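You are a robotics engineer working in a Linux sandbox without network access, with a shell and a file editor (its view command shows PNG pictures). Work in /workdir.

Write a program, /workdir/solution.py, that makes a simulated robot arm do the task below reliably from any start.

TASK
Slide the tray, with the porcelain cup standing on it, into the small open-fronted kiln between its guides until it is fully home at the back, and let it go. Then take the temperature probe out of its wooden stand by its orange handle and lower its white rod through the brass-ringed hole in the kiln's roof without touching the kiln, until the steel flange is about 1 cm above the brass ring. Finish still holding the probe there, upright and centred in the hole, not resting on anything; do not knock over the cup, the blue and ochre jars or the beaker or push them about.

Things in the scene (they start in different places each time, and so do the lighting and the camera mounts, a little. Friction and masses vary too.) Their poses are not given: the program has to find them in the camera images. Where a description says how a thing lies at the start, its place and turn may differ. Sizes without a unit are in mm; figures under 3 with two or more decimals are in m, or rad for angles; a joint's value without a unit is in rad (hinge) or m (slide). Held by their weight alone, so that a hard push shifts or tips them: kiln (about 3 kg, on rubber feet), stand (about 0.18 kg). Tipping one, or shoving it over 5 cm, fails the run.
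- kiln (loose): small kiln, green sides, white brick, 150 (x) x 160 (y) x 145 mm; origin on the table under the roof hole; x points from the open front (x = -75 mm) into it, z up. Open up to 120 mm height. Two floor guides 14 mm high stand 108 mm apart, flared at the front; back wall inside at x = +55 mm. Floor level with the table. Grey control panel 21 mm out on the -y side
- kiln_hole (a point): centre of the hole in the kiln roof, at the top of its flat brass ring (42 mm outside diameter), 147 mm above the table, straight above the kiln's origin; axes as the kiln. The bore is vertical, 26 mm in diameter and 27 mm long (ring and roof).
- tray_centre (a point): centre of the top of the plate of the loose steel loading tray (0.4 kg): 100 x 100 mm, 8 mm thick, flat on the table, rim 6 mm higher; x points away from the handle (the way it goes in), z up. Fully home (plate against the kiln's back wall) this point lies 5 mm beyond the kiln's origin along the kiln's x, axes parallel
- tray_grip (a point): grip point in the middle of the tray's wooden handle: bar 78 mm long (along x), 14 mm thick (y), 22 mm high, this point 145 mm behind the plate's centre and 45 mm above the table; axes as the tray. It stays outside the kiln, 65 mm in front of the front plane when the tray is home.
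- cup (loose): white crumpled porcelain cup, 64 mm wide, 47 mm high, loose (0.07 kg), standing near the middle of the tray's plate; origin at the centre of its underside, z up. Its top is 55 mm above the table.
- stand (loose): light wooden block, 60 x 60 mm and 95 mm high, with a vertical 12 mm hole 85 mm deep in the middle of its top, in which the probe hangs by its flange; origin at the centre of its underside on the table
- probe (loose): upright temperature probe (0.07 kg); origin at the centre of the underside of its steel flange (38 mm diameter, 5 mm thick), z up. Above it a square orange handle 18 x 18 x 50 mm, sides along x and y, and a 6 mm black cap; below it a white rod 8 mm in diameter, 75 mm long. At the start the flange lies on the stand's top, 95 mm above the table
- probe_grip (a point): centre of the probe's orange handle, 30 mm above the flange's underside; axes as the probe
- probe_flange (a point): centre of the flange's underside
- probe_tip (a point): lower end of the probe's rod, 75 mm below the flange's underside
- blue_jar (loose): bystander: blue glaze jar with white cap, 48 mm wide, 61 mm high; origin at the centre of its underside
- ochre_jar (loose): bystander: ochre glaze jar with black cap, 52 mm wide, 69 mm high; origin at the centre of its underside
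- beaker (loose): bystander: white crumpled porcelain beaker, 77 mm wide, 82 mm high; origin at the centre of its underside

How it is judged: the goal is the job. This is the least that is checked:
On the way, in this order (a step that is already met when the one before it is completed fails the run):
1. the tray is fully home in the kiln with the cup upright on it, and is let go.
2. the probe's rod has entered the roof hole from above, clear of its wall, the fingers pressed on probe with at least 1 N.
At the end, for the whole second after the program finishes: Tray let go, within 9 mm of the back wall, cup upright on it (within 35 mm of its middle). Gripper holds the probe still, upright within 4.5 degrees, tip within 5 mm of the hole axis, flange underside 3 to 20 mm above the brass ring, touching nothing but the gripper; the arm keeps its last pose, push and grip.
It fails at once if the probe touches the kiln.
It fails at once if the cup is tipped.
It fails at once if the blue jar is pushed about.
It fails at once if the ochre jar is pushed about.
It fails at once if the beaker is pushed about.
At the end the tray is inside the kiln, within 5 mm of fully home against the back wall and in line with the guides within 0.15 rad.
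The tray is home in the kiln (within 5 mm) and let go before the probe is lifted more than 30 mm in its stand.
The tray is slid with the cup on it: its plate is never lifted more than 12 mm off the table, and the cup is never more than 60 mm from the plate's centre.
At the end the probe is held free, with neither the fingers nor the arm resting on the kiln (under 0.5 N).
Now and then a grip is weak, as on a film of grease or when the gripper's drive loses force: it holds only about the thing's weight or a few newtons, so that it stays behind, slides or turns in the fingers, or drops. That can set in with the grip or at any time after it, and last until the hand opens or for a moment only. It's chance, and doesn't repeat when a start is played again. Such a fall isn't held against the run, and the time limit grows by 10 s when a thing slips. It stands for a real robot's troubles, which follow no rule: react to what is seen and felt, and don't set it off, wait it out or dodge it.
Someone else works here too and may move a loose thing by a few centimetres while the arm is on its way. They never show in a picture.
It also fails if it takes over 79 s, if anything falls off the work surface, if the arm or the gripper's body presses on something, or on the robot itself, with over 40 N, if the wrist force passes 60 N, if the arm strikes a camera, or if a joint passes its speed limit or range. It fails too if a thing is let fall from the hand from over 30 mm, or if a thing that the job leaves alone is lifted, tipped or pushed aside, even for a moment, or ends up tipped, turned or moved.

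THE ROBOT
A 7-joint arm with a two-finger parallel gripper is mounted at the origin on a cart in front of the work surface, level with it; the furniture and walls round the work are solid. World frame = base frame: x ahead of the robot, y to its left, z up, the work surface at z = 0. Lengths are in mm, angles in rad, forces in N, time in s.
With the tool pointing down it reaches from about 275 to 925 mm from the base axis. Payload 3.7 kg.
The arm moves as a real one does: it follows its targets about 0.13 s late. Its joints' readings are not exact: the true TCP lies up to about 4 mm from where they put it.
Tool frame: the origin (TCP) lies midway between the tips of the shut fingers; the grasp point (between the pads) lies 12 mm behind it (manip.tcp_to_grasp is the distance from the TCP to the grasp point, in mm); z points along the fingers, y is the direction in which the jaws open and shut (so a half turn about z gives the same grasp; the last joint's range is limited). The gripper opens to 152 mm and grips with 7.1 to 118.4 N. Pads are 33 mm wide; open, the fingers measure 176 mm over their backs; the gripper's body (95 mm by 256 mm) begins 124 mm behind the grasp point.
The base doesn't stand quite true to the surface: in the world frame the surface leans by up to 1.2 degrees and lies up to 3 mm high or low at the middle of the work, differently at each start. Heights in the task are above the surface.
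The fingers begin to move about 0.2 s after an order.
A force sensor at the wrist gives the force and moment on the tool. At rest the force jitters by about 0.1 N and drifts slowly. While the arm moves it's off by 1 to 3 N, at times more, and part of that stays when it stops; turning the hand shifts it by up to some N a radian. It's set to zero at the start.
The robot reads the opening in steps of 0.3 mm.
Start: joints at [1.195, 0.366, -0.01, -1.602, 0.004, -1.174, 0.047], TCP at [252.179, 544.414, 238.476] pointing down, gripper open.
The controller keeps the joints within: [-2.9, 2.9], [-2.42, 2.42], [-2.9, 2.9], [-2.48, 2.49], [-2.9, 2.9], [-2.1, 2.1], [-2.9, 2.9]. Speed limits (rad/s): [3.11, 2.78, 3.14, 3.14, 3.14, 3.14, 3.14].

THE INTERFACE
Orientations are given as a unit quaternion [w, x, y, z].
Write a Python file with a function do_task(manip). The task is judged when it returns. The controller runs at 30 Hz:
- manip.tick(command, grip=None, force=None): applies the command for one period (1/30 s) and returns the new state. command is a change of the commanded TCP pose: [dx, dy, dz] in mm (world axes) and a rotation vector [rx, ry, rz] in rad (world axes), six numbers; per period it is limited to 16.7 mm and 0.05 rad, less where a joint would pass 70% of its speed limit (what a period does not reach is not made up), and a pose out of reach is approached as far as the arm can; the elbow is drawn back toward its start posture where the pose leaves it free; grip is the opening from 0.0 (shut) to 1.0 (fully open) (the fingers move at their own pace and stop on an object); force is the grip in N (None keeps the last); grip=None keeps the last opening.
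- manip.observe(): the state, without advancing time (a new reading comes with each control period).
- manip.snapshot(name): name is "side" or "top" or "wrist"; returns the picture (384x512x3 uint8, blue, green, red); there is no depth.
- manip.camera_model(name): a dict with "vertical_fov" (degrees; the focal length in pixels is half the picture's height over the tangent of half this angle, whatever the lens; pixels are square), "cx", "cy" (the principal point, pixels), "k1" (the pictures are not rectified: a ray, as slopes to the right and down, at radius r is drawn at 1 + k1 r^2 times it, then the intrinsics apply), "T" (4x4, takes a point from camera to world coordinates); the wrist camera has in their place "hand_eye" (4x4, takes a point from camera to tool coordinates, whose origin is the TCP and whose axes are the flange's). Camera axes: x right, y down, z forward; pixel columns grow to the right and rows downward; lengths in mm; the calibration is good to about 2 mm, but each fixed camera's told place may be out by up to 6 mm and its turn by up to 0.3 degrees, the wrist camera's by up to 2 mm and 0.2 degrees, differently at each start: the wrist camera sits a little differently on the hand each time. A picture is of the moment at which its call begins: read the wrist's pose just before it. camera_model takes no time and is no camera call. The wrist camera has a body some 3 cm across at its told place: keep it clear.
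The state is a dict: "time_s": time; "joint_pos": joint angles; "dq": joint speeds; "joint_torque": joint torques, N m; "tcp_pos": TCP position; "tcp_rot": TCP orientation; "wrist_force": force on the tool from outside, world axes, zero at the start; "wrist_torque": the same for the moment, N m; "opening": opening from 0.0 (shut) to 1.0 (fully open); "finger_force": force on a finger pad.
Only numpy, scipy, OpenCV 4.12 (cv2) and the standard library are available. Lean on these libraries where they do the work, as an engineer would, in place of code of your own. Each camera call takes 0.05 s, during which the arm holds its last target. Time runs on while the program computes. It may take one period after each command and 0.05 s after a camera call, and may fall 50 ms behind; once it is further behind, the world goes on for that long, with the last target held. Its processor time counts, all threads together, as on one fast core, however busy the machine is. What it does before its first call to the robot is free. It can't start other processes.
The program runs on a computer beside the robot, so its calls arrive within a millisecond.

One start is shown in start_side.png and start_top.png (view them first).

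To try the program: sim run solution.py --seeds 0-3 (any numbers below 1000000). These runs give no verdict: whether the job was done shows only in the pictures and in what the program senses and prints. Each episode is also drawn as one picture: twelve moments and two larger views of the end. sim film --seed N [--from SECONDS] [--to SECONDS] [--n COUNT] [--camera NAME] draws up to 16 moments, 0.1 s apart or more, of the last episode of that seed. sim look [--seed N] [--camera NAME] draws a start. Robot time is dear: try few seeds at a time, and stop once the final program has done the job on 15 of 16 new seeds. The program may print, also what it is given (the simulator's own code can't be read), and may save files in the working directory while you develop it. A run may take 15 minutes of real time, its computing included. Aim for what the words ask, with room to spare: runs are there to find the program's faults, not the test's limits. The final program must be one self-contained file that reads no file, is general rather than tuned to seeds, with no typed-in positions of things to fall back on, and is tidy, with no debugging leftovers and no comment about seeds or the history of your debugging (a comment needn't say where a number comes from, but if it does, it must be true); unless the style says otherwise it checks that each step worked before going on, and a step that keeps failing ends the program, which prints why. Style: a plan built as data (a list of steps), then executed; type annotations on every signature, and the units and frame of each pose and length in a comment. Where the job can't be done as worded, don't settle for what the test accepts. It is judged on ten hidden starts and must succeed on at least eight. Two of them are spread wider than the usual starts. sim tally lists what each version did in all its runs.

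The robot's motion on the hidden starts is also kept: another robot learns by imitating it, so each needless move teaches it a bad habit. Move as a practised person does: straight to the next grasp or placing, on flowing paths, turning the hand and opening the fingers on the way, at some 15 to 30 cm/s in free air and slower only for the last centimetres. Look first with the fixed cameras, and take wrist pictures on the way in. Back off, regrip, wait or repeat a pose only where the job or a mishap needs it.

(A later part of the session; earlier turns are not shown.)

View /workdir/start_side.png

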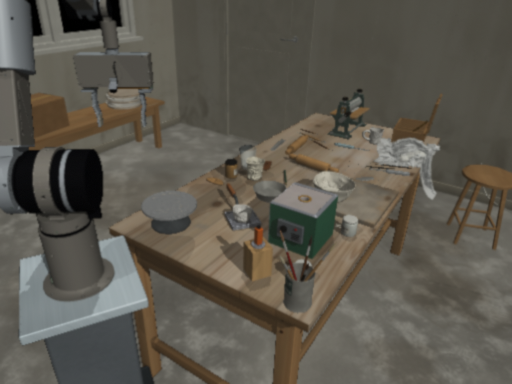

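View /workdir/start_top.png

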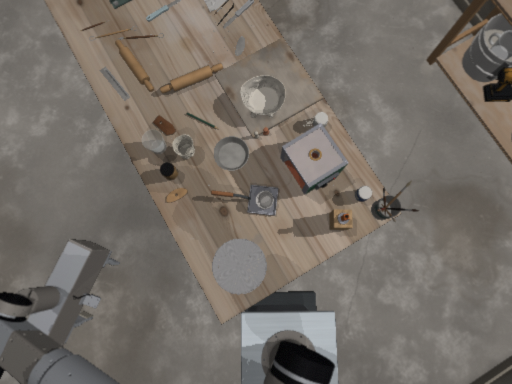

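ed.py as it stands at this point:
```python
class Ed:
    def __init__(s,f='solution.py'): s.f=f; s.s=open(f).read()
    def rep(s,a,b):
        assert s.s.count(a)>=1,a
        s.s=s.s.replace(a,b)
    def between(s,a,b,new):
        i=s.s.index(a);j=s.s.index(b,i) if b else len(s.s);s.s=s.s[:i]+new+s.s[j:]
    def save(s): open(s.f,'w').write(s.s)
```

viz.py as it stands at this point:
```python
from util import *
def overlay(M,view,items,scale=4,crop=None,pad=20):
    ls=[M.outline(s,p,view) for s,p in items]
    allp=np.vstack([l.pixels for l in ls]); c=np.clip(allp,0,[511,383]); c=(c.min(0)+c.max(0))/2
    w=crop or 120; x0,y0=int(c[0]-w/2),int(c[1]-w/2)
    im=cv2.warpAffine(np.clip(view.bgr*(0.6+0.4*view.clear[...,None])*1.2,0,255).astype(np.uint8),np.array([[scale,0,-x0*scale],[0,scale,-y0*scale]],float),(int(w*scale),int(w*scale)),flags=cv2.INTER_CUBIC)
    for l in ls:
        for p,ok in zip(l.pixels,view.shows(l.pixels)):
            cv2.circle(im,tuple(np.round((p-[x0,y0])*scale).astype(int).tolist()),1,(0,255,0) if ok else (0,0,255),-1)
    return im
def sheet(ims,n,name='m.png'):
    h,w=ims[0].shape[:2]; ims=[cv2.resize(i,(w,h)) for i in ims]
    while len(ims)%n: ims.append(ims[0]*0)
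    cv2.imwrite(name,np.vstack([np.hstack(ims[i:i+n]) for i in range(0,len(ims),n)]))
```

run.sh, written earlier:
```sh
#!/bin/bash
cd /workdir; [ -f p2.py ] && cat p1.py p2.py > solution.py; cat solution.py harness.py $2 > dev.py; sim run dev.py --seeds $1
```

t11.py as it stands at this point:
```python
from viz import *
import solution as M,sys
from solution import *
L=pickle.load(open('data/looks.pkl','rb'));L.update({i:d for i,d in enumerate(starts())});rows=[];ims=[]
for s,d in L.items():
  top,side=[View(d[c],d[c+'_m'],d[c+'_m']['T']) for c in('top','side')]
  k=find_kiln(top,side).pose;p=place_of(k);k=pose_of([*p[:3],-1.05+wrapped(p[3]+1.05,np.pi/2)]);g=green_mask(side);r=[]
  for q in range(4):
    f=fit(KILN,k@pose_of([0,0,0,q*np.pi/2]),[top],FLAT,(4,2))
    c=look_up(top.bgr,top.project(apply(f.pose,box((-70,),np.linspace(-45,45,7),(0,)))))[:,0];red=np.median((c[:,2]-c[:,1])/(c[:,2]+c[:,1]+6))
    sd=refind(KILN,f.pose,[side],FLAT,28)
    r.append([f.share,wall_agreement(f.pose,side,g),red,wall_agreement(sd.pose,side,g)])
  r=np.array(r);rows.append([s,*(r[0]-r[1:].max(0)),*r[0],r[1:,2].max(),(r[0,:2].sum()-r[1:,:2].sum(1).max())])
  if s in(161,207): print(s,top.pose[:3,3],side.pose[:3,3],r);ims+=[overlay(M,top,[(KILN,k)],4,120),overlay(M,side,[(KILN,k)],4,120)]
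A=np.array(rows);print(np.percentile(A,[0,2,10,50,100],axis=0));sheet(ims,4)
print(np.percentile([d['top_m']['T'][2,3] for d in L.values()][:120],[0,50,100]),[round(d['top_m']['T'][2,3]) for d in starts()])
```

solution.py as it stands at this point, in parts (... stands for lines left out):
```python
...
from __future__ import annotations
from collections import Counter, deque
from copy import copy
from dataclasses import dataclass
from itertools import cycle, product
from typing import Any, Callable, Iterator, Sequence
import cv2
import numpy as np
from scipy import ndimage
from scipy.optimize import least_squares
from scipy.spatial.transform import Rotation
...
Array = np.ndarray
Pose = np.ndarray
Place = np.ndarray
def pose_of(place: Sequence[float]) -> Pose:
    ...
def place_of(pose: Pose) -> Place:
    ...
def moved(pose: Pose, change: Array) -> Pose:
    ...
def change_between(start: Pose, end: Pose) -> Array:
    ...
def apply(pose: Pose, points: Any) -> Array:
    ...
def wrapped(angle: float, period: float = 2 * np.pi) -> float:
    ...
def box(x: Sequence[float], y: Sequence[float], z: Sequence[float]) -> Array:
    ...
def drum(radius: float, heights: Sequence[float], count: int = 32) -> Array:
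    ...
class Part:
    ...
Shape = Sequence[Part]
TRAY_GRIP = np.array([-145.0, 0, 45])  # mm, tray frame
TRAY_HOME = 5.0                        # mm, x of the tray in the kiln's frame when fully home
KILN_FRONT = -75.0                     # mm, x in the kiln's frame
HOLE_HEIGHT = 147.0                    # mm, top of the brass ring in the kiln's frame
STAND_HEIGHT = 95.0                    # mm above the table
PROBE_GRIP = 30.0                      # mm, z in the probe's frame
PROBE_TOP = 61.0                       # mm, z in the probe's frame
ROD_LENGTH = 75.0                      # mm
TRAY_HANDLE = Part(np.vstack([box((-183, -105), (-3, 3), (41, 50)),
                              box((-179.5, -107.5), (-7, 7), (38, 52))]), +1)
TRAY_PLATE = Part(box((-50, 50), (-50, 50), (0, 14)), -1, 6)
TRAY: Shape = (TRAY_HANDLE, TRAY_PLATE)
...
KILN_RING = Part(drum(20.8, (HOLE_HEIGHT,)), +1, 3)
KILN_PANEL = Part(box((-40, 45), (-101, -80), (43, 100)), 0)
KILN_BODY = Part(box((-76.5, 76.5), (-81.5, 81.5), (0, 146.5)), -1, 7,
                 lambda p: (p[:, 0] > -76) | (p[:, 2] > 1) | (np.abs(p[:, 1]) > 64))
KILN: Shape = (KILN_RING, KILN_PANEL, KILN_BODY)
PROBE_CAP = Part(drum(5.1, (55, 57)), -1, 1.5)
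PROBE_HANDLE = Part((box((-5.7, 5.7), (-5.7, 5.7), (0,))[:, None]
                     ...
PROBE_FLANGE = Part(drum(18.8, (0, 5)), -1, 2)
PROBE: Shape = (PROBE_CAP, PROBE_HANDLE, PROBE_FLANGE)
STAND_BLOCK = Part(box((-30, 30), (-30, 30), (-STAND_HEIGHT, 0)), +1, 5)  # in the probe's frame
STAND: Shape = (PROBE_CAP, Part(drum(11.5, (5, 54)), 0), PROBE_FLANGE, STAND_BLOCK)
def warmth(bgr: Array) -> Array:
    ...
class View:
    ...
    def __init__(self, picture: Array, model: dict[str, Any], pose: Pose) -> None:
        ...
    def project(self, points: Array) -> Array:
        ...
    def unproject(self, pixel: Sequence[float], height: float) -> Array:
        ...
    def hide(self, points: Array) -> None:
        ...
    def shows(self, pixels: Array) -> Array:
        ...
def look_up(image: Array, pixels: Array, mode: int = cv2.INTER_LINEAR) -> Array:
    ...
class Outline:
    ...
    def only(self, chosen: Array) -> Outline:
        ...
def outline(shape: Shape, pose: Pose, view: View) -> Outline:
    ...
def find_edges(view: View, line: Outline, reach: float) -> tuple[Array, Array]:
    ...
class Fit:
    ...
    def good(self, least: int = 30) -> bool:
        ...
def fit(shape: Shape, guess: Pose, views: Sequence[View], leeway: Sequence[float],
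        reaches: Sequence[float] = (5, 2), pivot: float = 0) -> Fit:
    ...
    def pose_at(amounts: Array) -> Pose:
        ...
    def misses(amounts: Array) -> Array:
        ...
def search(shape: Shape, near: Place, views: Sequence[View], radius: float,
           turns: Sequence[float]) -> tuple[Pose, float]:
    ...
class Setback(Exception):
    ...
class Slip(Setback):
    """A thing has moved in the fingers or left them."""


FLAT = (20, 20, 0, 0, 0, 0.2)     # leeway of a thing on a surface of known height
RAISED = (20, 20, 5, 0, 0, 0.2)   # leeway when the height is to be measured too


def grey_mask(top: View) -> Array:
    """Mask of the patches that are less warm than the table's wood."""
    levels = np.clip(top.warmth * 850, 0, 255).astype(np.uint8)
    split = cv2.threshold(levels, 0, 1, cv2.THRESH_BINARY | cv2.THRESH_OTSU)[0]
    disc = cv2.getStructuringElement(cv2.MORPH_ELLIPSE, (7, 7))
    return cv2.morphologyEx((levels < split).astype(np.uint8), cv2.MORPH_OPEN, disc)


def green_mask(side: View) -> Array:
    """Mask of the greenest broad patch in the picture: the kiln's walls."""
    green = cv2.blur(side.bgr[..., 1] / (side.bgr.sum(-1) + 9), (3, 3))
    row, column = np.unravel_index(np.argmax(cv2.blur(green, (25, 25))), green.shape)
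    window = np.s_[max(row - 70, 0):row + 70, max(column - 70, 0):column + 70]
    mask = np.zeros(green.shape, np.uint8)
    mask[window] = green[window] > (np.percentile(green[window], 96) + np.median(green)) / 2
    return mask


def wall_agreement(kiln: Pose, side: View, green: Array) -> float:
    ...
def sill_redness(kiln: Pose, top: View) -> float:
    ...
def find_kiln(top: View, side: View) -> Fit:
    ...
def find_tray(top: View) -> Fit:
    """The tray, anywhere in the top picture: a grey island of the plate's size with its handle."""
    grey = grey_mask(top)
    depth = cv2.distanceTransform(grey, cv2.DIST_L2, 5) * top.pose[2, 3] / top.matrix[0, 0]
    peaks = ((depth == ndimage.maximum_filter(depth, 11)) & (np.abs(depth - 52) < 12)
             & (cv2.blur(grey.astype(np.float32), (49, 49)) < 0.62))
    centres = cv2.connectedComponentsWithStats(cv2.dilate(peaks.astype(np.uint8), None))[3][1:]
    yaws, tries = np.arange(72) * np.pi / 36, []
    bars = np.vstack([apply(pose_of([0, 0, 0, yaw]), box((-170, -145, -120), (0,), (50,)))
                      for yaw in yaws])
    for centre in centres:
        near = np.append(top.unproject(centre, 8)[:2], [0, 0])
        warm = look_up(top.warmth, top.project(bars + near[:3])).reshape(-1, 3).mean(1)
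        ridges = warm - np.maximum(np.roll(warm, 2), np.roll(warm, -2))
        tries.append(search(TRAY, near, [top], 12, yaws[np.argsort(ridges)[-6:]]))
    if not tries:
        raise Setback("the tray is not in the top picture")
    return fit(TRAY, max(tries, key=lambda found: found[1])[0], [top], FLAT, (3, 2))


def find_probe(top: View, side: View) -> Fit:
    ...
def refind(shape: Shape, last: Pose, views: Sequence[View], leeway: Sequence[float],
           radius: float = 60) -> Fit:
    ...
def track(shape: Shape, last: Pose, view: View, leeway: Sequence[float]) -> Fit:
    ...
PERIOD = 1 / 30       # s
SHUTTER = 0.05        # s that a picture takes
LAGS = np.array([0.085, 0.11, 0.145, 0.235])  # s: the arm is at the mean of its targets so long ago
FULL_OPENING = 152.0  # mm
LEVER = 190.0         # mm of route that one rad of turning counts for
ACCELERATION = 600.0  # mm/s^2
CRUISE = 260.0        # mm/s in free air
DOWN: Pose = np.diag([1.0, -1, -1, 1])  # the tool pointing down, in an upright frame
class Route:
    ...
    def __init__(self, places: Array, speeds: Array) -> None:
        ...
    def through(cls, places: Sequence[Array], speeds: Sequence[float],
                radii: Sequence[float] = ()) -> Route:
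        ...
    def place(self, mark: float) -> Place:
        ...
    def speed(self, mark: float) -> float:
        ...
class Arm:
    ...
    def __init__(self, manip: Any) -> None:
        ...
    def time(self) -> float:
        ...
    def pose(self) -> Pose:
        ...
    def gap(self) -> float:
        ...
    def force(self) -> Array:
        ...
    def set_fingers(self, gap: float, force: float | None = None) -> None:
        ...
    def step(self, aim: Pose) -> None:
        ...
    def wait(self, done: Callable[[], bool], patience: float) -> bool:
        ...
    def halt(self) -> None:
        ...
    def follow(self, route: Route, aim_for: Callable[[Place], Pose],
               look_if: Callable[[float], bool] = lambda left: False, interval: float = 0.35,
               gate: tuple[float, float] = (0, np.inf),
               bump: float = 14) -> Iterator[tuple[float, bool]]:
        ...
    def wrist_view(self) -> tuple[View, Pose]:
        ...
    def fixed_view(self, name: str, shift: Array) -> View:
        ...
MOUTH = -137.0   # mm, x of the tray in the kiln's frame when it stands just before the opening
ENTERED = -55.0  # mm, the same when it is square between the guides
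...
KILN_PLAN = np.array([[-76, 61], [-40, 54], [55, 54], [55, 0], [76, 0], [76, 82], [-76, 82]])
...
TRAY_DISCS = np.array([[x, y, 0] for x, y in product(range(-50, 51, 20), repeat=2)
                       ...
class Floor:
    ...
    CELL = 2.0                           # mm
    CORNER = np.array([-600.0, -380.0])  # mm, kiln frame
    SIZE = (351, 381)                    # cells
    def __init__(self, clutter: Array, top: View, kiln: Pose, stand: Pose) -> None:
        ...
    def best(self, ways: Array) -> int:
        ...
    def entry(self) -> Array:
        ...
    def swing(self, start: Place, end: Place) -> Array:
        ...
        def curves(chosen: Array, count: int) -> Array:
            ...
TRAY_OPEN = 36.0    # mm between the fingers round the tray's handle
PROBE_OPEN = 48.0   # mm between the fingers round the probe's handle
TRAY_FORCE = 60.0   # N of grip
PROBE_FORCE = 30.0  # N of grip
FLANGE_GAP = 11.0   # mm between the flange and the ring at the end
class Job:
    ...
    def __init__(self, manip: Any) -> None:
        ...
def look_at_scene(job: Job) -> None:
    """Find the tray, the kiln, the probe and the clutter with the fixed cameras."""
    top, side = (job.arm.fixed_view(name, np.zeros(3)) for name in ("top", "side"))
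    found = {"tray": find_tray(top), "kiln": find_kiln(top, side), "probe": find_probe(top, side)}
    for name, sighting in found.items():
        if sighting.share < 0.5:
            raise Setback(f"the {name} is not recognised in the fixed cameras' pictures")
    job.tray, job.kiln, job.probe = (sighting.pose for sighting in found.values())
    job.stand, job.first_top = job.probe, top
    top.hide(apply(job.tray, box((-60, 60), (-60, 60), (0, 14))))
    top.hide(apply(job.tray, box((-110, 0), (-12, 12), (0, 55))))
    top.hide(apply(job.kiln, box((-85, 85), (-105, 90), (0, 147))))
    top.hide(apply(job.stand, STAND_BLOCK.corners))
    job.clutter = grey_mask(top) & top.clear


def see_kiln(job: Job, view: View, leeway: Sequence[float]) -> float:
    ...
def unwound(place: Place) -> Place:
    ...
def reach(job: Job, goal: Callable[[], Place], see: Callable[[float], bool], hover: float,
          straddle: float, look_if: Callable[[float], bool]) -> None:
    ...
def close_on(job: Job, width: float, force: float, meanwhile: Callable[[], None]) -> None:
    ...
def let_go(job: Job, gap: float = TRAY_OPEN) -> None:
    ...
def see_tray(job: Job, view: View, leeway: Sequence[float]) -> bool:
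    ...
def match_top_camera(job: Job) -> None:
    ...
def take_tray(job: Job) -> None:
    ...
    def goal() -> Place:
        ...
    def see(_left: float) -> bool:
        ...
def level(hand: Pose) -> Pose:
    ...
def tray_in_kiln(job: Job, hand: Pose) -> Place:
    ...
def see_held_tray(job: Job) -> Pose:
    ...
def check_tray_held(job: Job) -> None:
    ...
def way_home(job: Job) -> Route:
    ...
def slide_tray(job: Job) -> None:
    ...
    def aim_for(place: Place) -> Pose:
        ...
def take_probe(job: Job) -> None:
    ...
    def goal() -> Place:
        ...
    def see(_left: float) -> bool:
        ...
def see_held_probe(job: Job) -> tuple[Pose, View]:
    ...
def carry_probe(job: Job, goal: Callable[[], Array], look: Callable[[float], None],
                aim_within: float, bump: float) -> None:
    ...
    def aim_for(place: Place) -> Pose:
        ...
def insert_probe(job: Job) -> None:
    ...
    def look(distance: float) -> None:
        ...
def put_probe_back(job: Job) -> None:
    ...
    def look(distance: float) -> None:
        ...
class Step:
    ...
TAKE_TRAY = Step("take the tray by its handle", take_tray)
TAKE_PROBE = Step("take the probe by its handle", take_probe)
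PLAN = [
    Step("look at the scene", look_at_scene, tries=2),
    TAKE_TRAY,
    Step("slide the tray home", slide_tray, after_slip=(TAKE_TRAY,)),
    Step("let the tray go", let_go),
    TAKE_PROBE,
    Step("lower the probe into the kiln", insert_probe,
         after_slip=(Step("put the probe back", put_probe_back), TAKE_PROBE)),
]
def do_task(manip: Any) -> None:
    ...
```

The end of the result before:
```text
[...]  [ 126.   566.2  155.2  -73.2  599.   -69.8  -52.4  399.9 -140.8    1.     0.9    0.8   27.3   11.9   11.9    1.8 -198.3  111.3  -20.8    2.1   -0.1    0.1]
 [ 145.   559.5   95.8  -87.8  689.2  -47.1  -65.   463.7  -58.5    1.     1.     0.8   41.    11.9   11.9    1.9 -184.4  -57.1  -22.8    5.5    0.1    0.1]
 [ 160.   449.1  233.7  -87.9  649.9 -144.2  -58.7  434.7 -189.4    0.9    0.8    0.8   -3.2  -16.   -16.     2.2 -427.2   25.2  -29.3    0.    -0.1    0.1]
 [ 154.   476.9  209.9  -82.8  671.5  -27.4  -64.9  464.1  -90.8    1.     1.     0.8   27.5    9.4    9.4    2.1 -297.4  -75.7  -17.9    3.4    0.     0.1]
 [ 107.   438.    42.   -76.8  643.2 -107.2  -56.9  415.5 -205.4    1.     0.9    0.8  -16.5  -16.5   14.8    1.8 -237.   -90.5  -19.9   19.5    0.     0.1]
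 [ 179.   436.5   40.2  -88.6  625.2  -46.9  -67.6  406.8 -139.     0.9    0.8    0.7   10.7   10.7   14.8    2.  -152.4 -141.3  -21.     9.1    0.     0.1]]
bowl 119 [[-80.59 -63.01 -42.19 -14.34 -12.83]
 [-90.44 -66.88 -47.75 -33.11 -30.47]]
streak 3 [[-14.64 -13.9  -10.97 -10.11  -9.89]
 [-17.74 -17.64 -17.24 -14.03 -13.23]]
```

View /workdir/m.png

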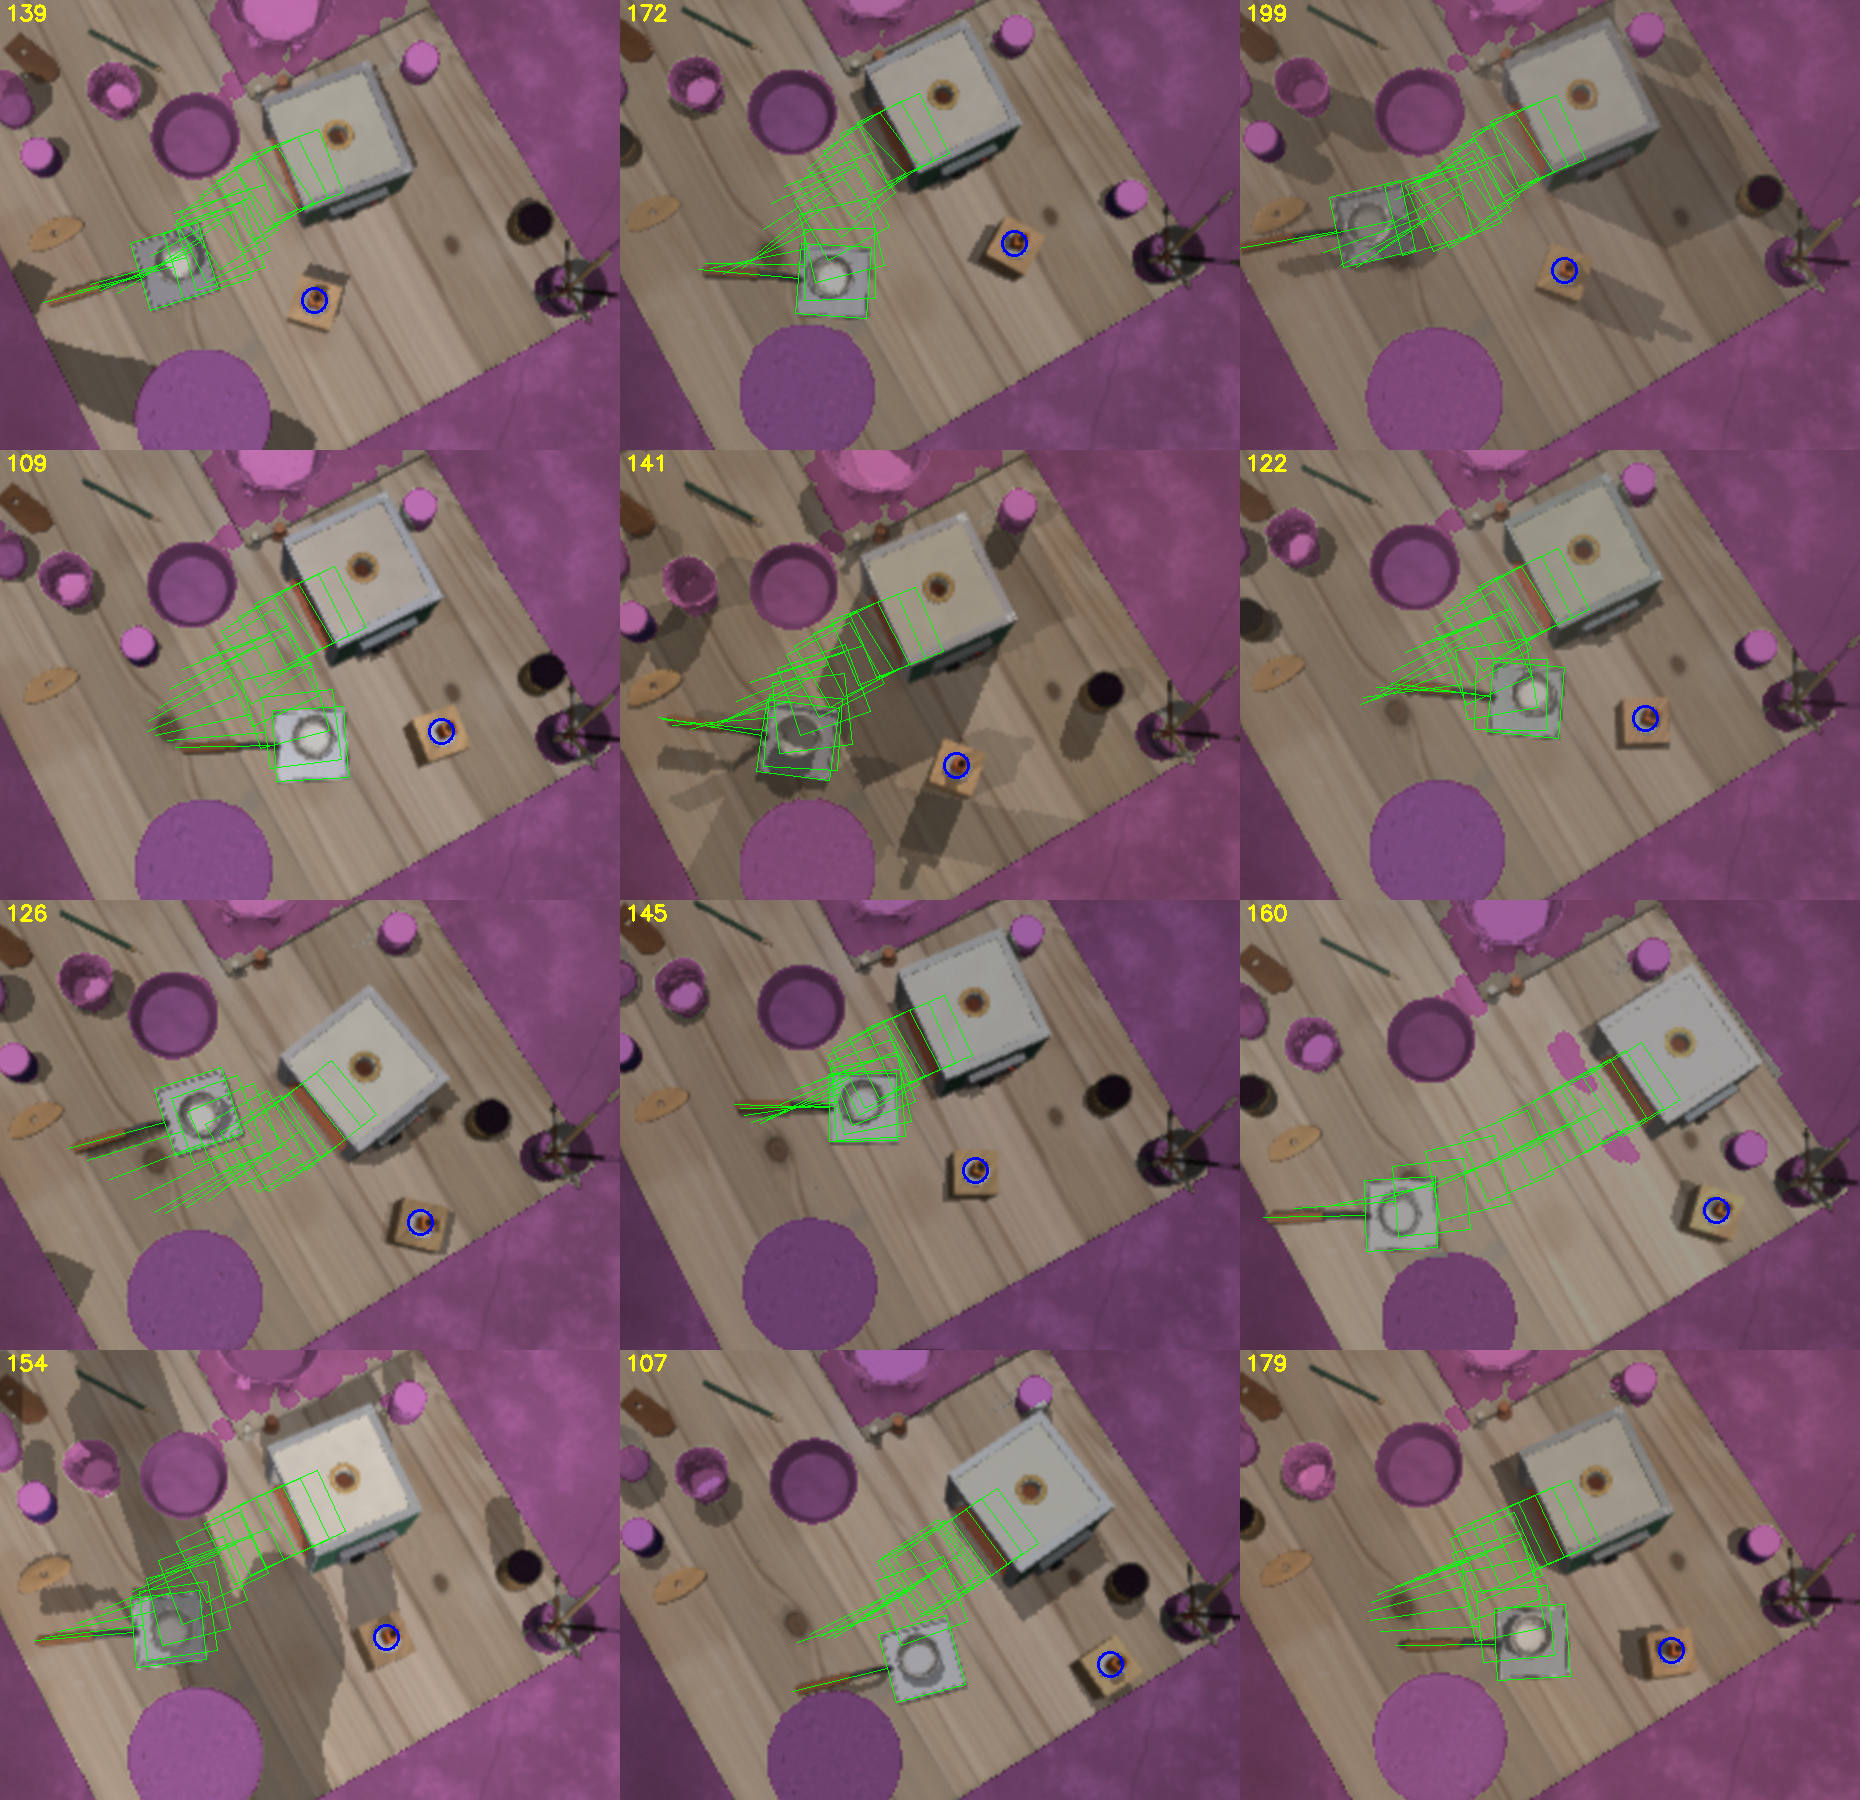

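```bash
cd /workdir; python3 - <<'E'
from ed import *
e=Ed()
e.between("def grey_mask","def green_mask",'''def grey_mask(top: View) -> Array:
    """Mask of the usable patches that are plainly less warm than the table's wood."""
    levels = np.clip(top.warmth * 850, 0, 255).astype(np.uint8)
    split = cv2.threshold(levels, 0, 1, cv2.THRESH_BINARY | cv2.THRESH_OTSU)[0]
    disc = cv2.getStructuringElement(cv2.MORPH_ELLIPSE, (7, 7))
    patches = cv2.connectedComponents(cv2.morphologyEx((levels < split) & top.clear, cv2.MORPH_OPEN, disc))[1]
    cores = cv2.erode((levels < split - 22).astype(np.uint8), None)
    return (np.isin(patches, patches[cores > 0]) & (patches > 0)).astype(np.uint8)


''')
e.rep("grey_mask(top) & top.clear","grey_mask(top)")
e.save()
E
cat > t13.py <<'E'
from viz import *
from solution import *
L=pickle.load(open('data/looks.pkl','rb'));rows=[]
for s,d in L.items():
  top=View(d['top'],d['top_m'],d['top_m']['T']);t=find_tray(top).pose;g=grey_mask(top)
  dt=cv2.distanceTransform(g,cv2.DIST_L2,5);u=top.project(np.array([[305,170,80]]))[0].astype(int);w=dt[u[1]-12:u[1]+12,u[0]-12:u[0]+12];i=np.unravel_index(w.argmax(),w.shape)
  c=top.unproject((u[0]-12+i[1],u[1]-12+i[0]),80);rad=w.max()*(top.pose[2,3]-80)/top.matrix[0,0];q=apply(np.linalg.inv(t),c)
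  rows.append([s,rad,*[np.hypot(max(abs(q[0]-x)-16,0),q[1])-rad for x in(-170,-145,-120)]])
A=np.array(rows);print(np.median(A[:,1]));print(A[np.argsort(A[:,3])[:10]].round(0))
E
python3 t13.py;  ./run.sh 139,172,107 | grep -v 'done$'
```

```text
88.14331677550214
[[107.  88.  16.  16.  17.]
 [134.  89.  31.  26.  26.]
 [125.  87.  44.  39.  38.]
 [177.  89.  43.  41.  41.]
 [179.  86.  47.  45.  45.]
 [184.  90.  55.  52.  52.]
 [105.  85.  61.  52.  46.]
 [208.  88.  58.  53.  52.]
 [155.  89.  64.  55.  50.]
 [192.  90.  67.  58.  52.]]
seed 139: ran (15.72 s, 0.12 s of it while the program computed)
  peaks (forces smoothed over 0.04 s; joint_speed as a share of its limit): {'wrist_N': 23.0, 'joint_speed': 0.43}
  printed:
    key 373995
    short 0.7 left 9.4 [ 0.   0.  -4.3  0. ]
    slip [ 0.3 -0.  -1.5] [ 0.  -0.4  0. ]
    slip [ 0.3 -0.1 -1.6] [ 0.  -0.5  0.1]
    slip [ 0.4 -0.  -1.5] [ 0.  -0.4  0. ]
    slip [ 0.4 -0.  -1.6] [ 0.  -0.4  0. ]
    slip [ 0.3 -0.  -1.6] [ 0.  -0.7  0. ]
    slip [ 0.5 -0.  -1.5] [ 0.  -0.4  0. ]
    slip [ 0.4 -0.  -1.7] [ 0.  -0.5  0. ]
    tip 1.1 mm off the axis, flange 12.1 mm above the ring, lean 0.1 deg
    after hold: tip [-0.1  0. ] gap 11.9 lean 0.1
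seed 172: ran (15.82 s, 0.12 s of it while the program computed)
  peaks (forces smoothed over 0.04 s; joint_speed as a share of its limit): {'wrist_N': 23.95, 'joint_speed': 0.5}; upsets: ['kiln was moved 19 mm at 5.5 s']
  printed:
    key 309190
      5.7 s  slide the tray home: the kiln has been moved
    short 2.9 left 16.0 [ 0.   0.  -1.3  0. ]
    slip [-0.3  0.   1.5] [-0.   0.3 -0.2]
    slip [-0.3  0.   1.6] [-0.   0.3 -0.2]
    slip [-0.4  0.1  1.8] [-0.   0.2 -0.3]
    slip [-0.3  0.1  1.8] [-0.   0.3 -0.3]
    slip [-0.3  0.1  2. ] [-0.   0.5 -0.3]
    slip [-0.4  0.1  1.9] [-0.   0.3 -0.3]
    tip 1.0 mm off the axis, flange 12.1 mm above the ring, lean 0.2 deg
    after hold: tip [-0.3  0.2] gap 11.9 lean 0.0
seed 107: stopped at 2.80 s: the force at the wrist passed 60 N (2.8 s, 0.12 s of it while the program computed)
  peaks (forces smoothed over 0.04 s; joint_speed as a share of its limit): {'wrist_N': 111.16, 'joint_speed': 0.29}
  printed:
    key 329306
seed 107 drawn, picture: /workdir/pics/film_42_107.png
seed 139 drawn, picture: /workdir/pics/film_42_139.png
seed 172 drawn, picture: /workdir/pics/film_42_172.png
3 run
```

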